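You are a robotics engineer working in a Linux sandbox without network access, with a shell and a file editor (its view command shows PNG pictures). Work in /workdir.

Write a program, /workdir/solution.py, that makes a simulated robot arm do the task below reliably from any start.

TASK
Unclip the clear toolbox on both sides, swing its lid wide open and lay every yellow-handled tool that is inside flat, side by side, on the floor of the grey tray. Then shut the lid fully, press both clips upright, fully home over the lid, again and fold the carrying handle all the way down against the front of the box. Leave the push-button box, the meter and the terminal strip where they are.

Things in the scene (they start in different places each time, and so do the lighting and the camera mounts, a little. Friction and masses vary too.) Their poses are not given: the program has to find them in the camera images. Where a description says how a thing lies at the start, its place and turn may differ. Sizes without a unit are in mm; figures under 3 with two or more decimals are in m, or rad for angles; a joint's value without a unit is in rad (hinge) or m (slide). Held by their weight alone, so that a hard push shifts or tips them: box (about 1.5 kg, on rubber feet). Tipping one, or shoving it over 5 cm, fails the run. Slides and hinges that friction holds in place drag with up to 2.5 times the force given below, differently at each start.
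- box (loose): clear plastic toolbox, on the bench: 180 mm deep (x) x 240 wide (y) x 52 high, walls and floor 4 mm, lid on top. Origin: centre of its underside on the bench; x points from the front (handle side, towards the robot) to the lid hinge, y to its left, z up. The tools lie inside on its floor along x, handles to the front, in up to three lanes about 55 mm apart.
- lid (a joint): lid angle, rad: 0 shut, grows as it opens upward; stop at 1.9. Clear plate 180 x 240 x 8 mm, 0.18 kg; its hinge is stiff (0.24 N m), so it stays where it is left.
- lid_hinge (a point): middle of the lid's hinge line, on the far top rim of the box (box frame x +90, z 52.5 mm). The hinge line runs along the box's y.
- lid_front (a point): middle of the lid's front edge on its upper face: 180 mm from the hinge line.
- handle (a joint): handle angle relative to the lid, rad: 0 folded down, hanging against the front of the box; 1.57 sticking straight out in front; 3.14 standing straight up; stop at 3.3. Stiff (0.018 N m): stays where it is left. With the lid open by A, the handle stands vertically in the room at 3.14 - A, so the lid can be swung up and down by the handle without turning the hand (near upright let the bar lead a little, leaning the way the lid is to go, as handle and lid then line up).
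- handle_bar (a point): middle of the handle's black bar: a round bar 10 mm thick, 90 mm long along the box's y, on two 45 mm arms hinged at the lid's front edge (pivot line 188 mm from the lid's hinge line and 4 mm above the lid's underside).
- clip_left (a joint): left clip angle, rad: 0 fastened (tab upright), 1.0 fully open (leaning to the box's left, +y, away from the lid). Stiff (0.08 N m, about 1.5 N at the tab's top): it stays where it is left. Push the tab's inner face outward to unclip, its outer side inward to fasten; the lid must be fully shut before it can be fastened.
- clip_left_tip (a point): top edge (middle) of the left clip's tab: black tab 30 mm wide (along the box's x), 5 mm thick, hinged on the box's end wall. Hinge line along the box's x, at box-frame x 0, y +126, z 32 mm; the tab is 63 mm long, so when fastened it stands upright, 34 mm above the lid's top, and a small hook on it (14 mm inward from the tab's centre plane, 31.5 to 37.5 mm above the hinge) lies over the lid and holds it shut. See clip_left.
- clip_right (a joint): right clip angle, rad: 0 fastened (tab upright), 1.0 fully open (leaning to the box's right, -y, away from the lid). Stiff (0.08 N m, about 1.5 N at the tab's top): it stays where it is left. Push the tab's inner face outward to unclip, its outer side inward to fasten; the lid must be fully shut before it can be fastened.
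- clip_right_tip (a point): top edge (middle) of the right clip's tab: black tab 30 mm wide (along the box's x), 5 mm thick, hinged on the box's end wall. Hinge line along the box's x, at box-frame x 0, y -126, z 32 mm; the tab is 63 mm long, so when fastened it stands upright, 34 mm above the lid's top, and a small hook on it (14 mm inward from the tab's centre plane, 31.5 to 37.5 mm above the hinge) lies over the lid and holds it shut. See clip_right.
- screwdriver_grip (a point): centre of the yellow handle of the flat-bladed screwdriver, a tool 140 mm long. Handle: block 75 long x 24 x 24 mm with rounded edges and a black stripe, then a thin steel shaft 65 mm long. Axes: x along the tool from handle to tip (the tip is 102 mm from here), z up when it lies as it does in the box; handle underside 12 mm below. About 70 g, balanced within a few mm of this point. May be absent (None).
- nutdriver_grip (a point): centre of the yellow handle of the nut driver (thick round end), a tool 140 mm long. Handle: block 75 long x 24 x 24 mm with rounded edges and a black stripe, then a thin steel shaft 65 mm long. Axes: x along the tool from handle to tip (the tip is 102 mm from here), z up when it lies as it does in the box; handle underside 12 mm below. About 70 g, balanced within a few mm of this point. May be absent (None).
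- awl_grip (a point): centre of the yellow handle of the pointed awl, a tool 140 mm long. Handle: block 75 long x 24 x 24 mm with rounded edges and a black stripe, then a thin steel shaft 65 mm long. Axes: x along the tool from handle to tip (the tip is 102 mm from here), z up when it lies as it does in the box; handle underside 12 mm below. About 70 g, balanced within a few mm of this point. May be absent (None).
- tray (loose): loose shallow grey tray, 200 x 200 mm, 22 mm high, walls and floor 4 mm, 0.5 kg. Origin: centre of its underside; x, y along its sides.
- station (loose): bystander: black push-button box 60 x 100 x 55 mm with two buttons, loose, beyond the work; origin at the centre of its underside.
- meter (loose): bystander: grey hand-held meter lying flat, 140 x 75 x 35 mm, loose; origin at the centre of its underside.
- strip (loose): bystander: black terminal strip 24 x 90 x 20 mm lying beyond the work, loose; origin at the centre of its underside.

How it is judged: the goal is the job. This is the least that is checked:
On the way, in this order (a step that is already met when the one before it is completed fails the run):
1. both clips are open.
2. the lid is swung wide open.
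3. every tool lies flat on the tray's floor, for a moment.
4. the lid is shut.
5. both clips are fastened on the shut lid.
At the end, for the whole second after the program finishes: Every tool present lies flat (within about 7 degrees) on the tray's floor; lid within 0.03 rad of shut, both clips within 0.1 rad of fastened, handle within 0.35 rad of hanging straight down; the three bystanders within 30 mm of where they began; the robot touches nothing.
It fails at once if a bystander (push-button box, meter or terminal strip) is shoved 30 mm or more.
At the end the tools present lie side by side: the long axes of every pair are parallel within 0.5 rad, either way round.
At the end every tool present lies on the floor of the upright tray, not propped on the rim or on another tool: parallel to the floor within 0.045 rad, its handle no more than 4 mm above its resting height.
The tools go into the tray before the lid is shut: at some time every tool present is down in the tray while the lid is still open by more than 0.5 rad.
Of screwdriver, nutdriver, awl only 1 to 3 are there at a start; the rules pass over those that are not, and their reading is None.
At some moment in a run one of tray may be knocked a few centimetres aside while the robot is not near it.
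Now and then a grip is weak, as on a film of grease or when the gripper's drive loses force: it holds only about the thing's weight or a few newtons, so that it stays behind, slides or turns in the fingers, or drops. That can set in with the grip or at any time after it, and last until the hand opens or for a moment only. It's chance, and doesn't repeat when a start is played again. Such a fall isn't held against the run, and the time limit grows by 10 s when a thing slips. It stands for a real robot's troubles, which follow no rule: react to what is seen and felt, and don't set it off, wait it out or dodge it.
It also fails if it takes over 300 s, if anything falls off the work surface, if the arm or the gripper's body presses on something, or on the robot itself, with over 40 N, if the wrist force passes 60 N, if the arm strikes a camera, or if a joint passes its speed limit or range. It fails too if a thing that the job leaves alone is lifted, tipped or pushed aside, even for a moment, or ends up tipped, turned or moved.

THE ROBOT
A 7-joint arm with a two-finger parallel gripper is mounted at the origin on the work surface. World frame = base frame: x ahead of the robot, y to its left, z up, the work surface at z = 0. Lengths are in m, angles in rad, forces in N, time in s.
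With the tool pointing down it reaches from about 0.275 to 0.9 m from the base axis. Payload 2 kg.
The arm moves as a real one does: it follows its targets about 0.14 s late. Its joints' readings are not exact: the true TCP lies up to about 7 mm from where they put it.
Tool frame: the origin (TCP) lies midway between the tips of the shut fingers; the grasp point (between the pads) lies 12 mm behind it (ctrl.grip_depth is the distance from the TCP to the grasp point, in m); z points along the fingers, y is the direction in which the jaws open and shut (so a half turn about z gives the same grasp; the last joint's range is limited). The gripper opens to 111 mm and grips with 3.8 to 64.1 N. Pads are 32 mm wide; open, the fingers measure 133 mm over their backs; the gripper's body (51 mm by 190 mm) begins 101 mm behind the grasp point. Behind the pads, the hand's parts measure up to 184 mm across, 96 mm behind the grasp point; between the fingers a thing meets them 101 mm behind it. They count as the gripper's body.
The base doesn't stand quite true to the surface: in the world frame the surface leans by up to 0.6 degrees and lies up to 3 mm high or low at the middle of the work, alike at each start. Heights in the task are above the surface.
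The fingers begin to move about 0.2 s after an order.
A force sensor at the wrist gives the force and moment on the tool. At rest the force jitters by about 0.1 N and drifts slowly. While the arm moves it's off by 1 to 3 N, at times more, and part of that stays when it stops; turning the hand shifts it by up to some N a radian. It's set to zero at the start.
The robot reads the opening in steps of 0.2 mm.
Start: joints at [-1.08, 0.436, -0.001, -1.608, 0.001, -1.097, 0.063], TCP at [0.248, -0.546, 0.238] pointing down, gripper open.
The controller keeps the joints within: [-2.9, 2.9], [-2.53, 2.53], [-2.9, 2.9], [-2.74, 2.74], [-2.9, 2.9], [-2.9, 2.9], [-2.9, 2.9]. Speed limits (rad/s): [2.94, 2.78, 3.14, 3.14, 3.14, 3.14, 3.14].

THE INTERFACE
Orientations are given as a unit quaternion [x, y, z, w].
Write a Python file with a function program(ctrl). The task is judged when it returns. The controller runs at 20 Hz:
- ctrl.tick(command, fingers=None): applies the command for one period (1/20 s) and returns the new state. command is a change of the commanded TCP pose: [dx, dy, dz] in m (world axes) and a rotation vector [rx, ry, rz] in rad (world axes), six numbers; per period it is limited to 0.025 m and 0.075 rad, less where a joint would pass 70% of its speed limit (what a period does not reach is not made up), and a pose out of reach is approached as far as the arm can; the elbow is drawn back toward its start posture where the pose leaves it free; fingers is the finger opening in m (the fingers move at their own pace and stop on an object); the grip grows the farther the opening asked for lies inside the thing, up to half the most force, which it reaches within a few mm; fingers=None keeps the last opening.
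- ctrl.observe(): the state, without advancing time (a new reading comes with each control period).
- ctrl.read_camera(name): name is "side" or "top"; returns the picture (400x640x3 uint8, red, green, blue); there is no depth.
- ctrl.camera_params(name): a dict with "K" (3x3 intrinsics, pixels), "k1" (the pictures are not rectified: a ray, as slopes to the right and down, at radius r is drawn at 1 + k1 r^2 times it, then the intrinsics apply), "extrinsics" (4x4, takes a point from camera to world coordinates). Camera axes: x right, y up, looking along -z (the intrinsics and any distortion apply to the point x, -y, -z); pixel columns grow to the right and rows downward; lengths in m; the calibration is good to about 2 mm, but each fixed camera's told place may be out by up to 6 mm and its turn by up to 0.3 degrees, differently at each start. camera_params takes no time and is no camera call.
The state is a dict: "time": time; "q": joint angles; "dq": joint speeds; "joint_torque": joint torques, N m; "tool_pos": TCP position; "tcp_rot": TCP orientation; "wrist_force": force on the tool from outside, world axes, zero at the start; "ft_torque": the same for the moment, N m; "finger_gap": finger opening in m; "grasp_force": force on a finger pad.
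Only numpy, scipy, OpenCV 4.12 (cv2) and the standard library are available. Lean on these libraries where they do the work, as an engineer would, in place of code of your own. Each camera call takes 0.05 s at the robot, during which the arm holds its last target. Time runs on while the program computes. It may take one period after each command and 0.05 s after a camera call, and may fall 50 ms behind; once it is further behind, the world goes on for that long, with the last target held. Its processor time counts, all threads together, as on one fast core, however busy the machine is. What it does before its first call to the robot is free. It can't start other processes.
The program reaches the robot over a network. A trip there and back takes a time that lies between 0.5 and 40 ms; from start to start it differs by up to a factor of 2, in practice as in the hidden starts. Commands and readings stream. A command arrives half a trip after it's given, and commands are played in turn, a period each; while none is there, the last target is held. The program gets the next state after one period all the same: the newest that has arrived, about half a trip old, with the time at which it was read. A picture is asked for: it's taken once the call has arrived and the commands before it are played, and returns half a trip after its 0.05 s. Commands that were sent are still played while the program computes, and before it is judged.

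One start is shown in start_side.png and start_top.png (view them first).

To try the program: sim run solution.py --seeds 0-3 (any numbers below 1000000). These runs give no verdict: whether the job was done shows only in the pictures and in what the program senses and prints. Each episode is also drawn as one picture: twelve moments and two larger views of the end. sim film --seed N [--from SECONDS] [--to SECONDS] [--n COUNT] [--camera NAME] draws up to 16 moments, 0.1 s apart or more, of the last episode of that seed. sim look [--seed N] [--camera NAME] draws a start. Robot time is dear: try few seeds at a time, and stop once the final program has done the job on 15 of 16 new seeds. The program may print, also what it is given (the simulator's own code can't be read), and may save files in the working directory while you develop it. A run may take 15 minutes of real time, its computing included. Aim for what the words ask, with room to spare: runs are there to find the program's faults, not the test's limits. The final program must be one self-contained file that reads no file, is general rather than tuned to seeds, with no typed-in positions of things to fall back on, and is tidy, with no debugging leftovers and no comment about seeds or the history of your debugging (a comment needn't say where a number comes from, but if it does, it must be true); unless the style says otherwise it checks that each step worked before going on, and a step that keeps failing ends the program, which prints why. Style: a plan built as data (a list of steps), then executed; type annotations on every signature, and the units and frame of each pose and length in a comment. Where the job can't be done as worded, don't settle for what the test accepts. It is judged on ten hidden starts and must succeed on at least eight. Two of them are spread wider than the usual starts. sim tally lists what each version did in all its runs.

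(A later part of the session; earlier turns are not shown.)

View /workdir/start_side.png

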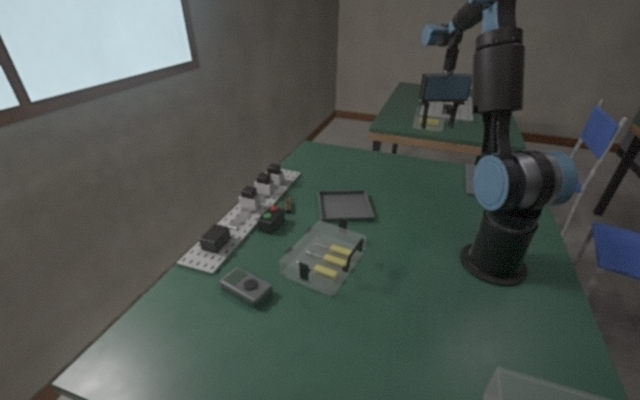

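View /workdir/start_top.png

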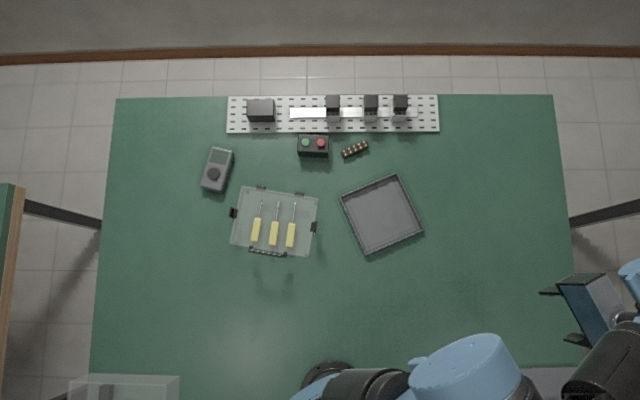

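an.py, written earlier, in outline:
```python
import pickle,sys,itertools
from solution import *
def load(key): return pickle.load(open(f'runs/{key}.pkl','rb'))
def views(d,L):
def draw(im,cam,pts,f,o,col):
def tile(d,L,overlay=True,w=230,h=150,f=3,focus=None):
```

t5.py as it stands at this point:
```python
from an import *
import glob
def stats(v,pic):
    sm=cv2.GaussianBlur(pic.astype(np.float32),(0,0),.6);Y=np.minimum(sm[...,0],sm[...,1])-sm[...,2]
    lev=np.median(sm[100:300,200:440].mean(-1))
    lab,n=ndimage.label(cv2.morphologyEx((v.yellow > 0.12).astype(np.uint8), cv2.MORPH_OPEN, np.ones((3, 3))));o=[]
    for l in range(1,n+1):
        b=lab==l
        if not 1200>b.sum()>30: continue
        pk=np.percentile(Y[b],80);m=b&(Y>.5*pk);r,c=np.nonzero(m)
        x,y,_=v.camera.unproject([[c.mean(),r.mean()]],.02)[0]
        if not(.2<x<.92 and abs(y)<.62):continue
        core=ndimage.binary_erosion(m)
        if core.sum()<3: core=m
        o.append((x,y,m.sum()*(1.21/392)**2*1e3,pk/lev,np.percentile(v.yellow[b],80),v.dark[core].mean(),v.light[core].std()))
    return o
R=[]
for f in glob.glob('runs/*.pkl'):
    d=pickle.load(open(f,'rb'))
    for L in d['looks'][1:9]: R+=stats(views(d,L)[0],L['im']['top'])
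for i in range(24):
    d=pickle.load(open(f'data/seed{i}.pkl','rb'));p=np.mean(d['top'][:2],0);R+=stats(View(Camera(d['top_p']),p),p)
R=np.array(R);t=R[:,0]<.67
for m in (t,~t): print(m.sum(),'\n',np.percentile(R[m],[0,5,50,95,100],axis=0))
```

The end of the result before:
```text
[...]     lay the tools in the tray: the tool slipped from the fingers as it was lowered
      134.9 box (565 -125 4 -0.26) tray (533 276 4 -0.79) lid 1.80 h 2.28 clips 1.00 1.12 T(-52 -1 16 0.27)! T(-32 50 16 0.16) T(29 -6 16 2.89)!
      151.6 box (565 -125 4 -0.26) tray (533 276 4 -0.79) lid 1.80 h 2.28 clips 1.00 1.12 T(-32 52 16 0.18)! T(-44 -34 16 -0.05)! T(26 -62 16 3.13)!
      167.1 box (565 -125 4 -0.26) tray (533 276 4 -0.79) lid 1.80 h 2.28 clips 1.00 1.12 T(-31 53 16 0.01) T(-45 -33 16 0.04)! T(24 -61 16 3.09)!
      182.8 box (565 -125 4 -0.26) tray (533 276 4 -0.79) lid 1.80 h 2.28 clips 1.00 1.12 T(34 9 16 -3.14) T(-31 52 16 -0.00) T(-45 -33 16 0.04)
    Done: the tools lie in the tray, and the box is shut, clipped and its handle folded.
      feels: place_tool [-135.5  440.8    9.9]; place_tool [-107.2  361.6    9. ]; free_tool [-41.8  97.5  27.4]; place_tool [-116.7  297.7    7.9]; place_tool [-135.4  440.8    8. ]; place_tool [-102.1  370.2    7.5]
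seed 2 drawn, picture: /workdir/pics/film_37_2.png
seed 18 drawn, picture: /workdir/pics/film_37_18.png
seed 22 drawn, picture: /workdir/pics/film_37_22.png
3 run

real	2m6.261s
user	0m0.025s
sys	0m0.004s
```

```bash
cd /workdir; cat > t8.py <<'E'
from an import *
import sys
T=[]
for spec in sys.argv[1:]:
    key,t=spec.split('@');d=load(key);L=min(d['looks'],key=lambda L:abs(L['t']-float(t)))
    im=tile(d,L,w=220,h=130,f=2.7);T.append(im)
cv2.imwrite('z0.png',np.vstack(T))
E
python3 t8.py 0.340078@74 0.340078@157 0.340078@173 0.349289@36.6 0.349289@122; cp z0.png z1.png; python3 t8.py 0.332947@83 0.332947@101 0.332947@135 0.332947@151 0.332947@183
```

View /workdir/z1.png

View /workdir/z0.png

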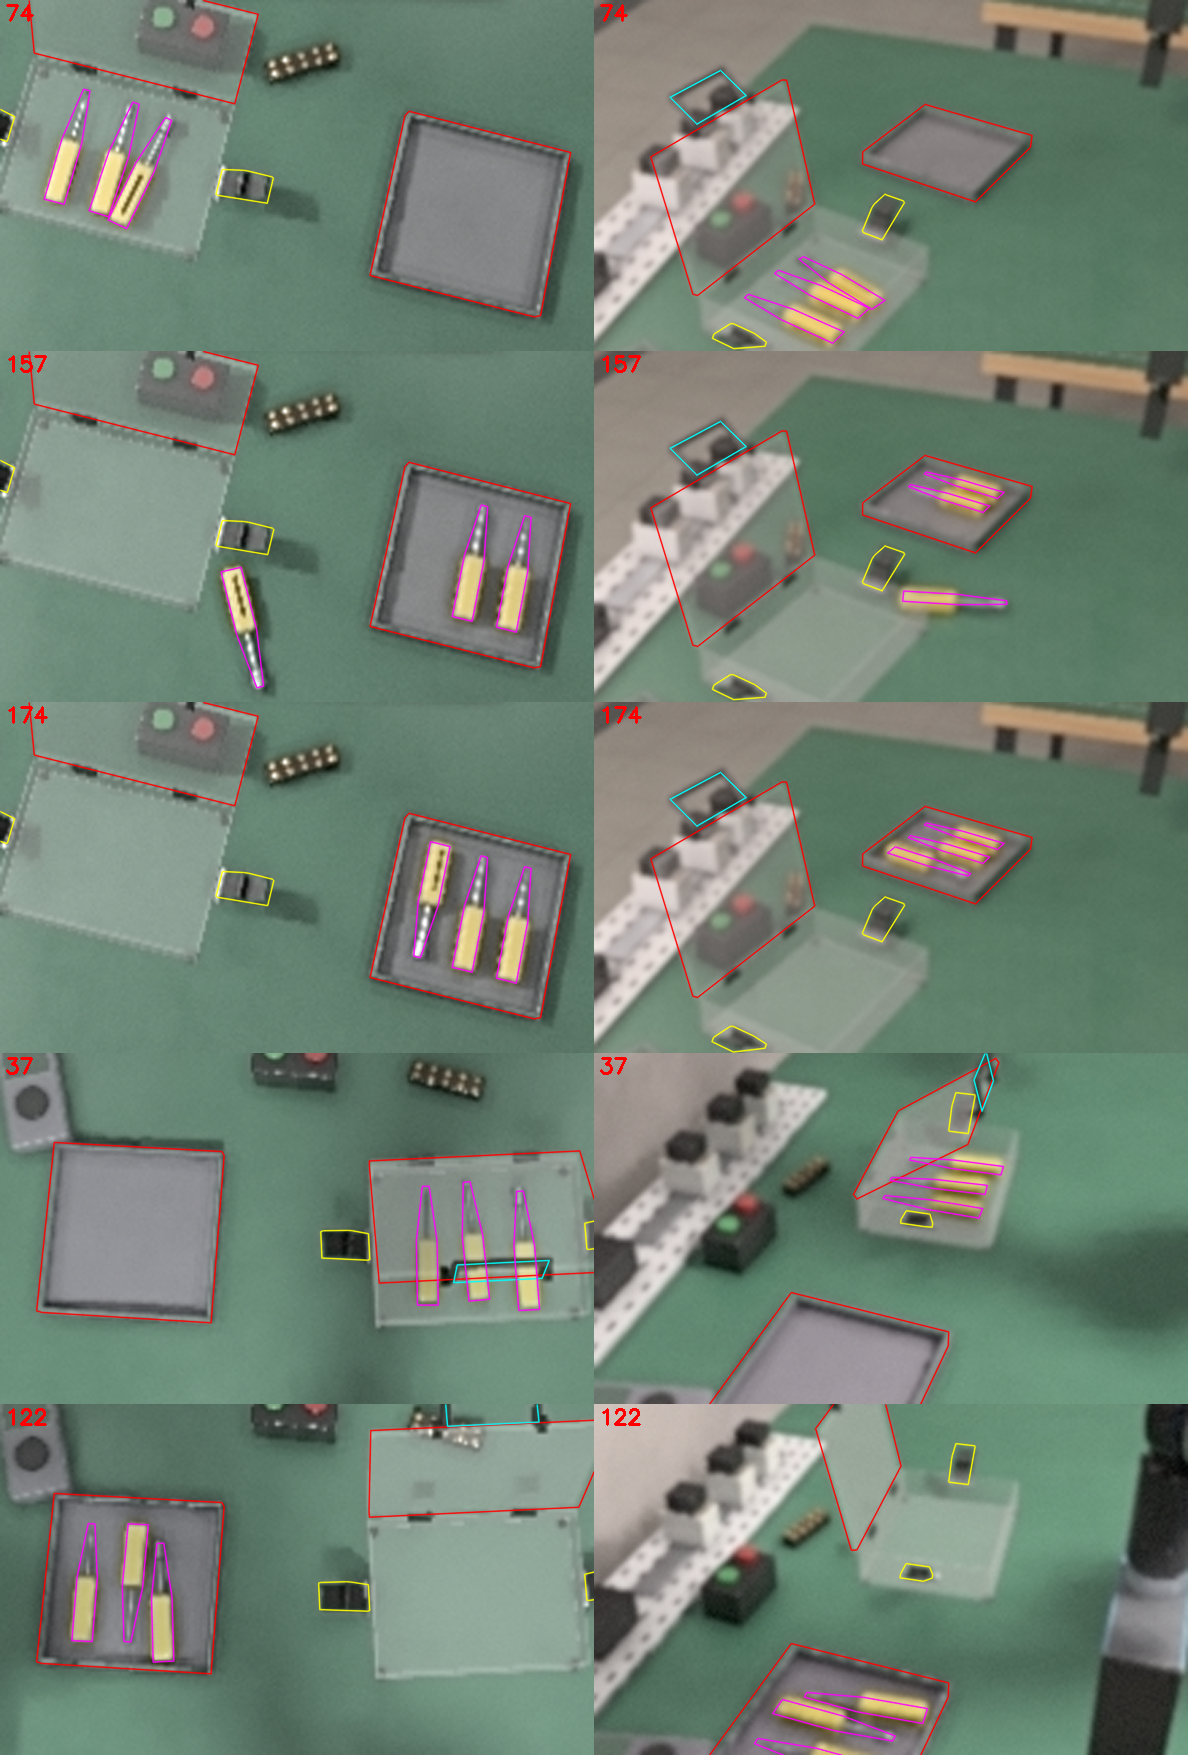

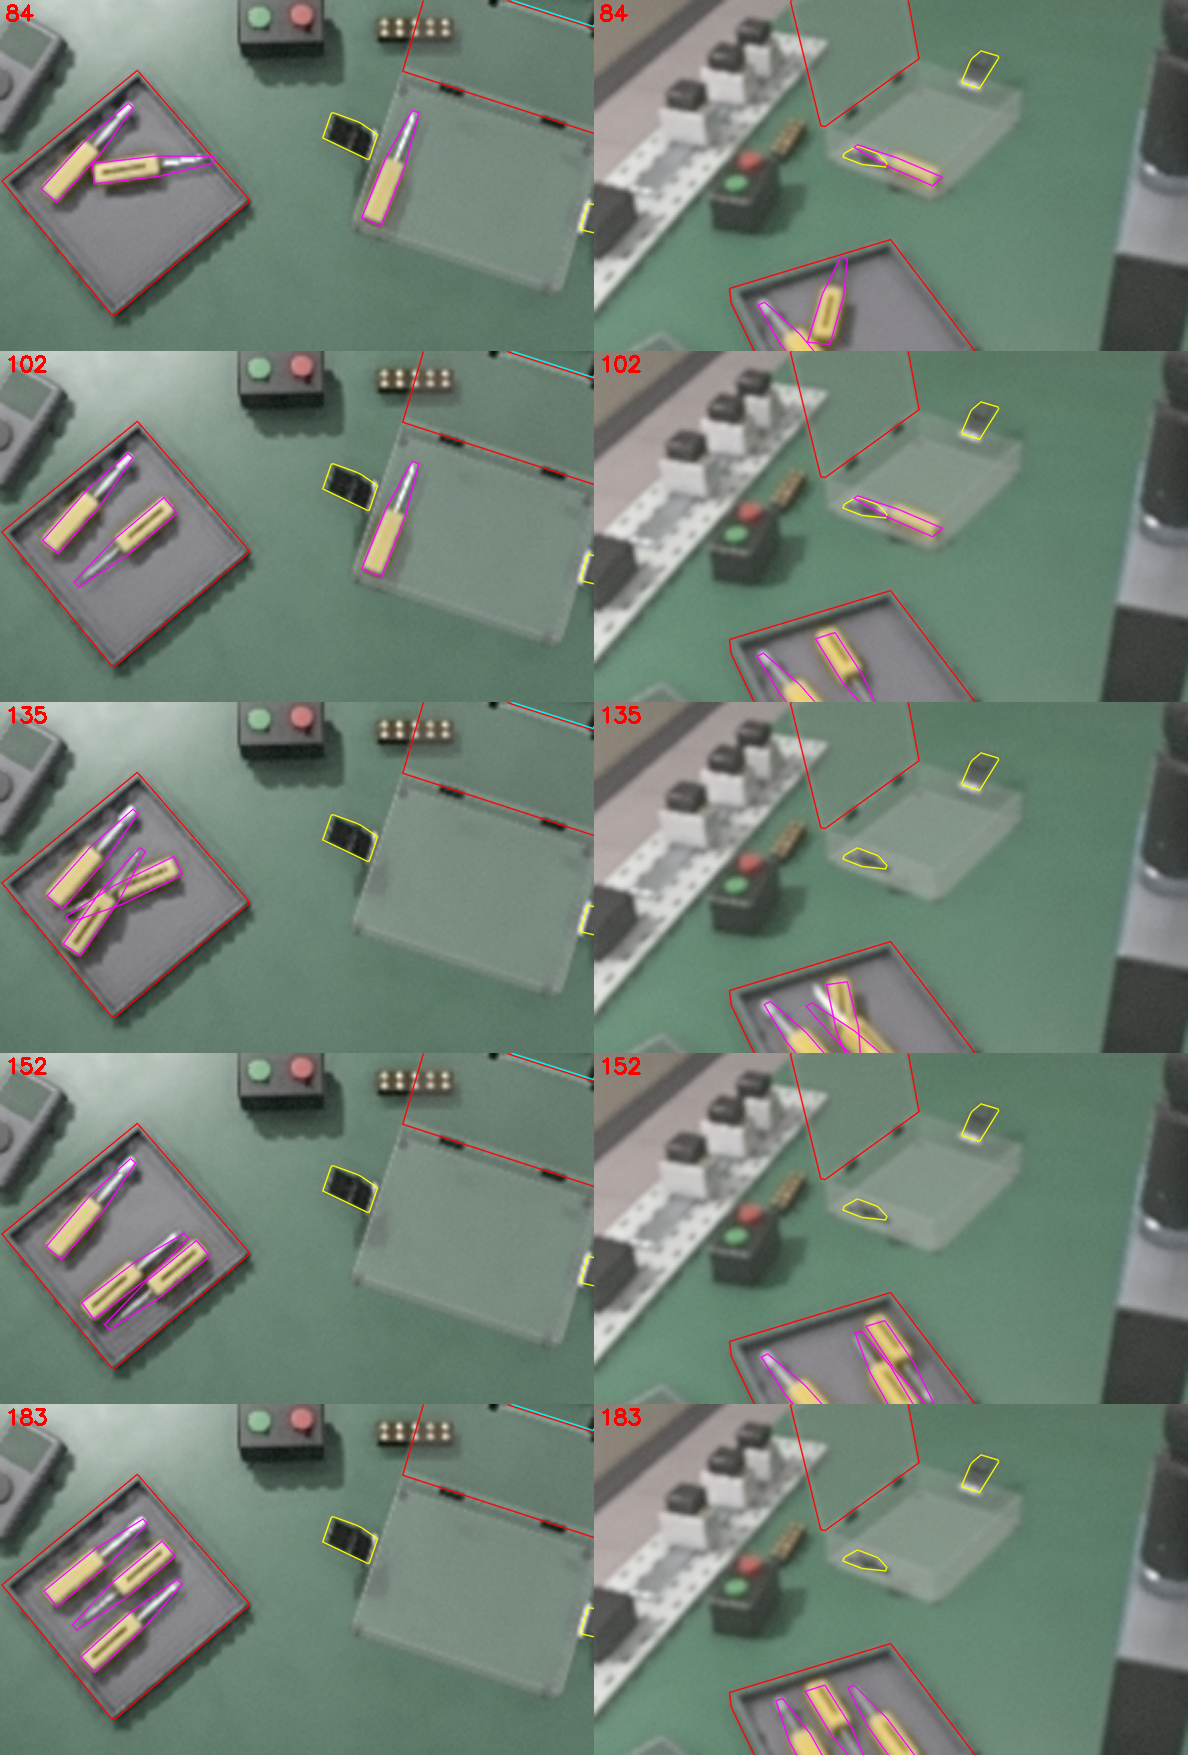

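```bash
cd /workdir; sed -i 's/\[1:9\]/[1:]/' t5.py; python3 t5.py; cat > t9.py <<'E'
from an import *
import glob
handles=np.arange(0,3.33,.04)
for f in sorted(glob.glob('runs/*.pkl')):
    d=pickle.load(open(f,'rb'));o=[]
    for L in d['looks'][2:6]+d['looks'][-3:-2]:
        V=views(d,L);box=Pose(*L['box']);A=LID_ANGLES[::1]
        S=np.array([sum(handle_score(v,box,l,handles)+v.outline(v.pale,box.to_world(on_lid(LID_PLATE,l)),.1) for v in V).max() for l in A])
        i=S.argmax();far=np.abs(A-A[i])>.2
        o.append('%.2f:%.1f/%.1f@%.1f'%(A[i],S[i],S[far].max(),A[far][S[far].argmax()]))
    print(f,o)
E
python3 t9.py
cat src/a_head.py src/b_vision.py src/c_arm.py > reach.py; cat >> reach.py <<'E'
def program(ctrl):
    a=Arm(ctrl); a.follow([[.55,-.45,.315]],.4,0.)
    d=np.array([.55,-.45,0]);d/=np.linalg.norm(d)
    for r,z in((1.0,.315),(1.0,.255),(1.0,.2),(.22,.14)):
        a.follow([d*(.8 if r>.5 else .36)+z*UP],.4); a.follow([d*r+z*UP],.12); a.pause(.4); p=a.position
        print(z,np.hypot(*p[:2]),p,a.state['q'].round(2),Rotation.from_quat(a.state['tcp_rot']).apply([0,0,1])); a.target=p
E
sim run reach.py --seeds 0
```

```text
290 
 [[ 0.33 -0.36  1.47  0.28  0.21  0.    0.02]
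 [ 0.38 -0.31  1.73  0.35  0.22  0.    0.03]
 [ 0.51  0.07  1.94  0.48  0.31  0.01  0.05]
 [ 0.58  0.34  2.23  0.56  0.34  0.07  0.14]
 [ 0.6   0.35  6.12  0.58  0.34  0.17  0.22]]
87 
 [[ 0.7  -0.14  0.27  0.11  0.16  0.37  0.04]
 [ 0.71 -0.11  0.27  0.13  0.17  0.4   0.06]
 [ 0.73 -0.07  0.61  0.15  0.19  0.46  0.16]
 [ 0.75 -0.02  1.43  0.18  0.21  0.65  0.25]
 [ 0.77 -0.02  1.64  0.19  0.22  0.67  0.26]]
runs/0.325291.pkl ['0.00:3.7/2.0@0.4', '1.10:4.8/2.0@1.3', '1.80:5.3/-0.2@1.2', '1.80:5.3/-0.2@1.2', '1.80:5.3/-0.2@1.2']
runs/0.328611.pkl ['0.00:4.3/2.3@0.2', '1.10:4.1/1.6@1.3', '1.80:4.8/-0.7@0.0', '1.80:4.8/-0.8@1.6', '0.00:2.8/2.0@0.2']
runs/0.332947.pkl ['0.00:4.1/2.5@0.4', '1.10:4.8/1.9@1.3', '1.80:5.9/0.3@0.8', '1.80:5.8/-0.0@0.3', '1.80:5.9/-0.3@1.2']
runs/0.336068.pkl ['0.03:4.1/1.8@0.2', '1.10:3.9/1.7@1.3', '1.80:6.1/0.7@1.3', '1.80:6.0/0.6@1.3', '0.03:5.8/0.1@1.4']
runs/0.340078.pkl ['0.00:4.4/2.1@0.4', '0.35:5.3/2.2@0.7', '1.05:5.3/1.8@1.3', '1.80:5.7/1.1@1.6', '1.80:5.6/1.1@1.6']
runs/0.348148.pkl ['0.00:4.4/2.4@0.2', '1.10:3.2/2.1@0.9', '1.78:4.6/-0.1@1.3', '1.78:4.6/-0.1@1.3', '0.00:5.5/0.5@0.2']
runs/0.349289.pkl ['0.00:4.1/2.4@0.2', '0.62:4.3/1.4@0.8', '1.10:3.5/1.2@1.3', '1.80:4.7/-0.1@1.6', '1.80:4.3/0.1@1.6']
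runs/0.359747.pkl ['0.00:3.8/1.4@0.3', '1.10:4.2/1.8@1.3', '1.78:4.8/1.0@1.6', '1.78:4.8/1.0@1.6', '0.00:4.4/1.2@1.8']
runs/0.360375.pkl ['0.00:4.3/0.7@0.2', '1.12:5.1/1.6@1.3', '1.78:5.4/-0.1@0.8', '1.78:5.4/-0.2@0.8', '0.00:5.2/0.6@0.2']
seed 0: ran (14.41 s)
  peaks (forces smoothed over 0.04 s; joint_speed as a share of its limit): {'wrist_N': 2.15, 'joint_speed': 0.7}
  printed:
    0.315 0.913621899887021 [ 0.70850049 -0.57682929  0.28203555] [-0.88  1.16  1.77 -0.29 -1.65 -2.01 -0.58] [ 0.01061995 -0.01639378 -0.99980921]
    0.255 0.9547839998216837 [ 0.74014764 -0.60315334  0.24235608] [-0.87  1.2   1.77 -0.29 -1.67 -1.89 -0.6 ] [ 0.07063257 -0.06464097 -0.99540574]
    0.2 0.9830692672784376 [ 0.76387078 -0.61881065  0.20386992] [-0.87  1.25  1.76 -0.29 -1.68 -1.79 -0.61] [ 0.10477522 -0.09721686 -0.98973281]
    0.14 0.2469590812132979 [ 0.19138764 -0.15607549  0.14228841] [ 0.23  1.09  0.96  2.38 -2.18 -1.59 -2.35] [ 0.10339055 -0.09548968 -0.99004652]
seed 0 drawn, picture: /workdir/pics/film_38_0.png
1 run
```

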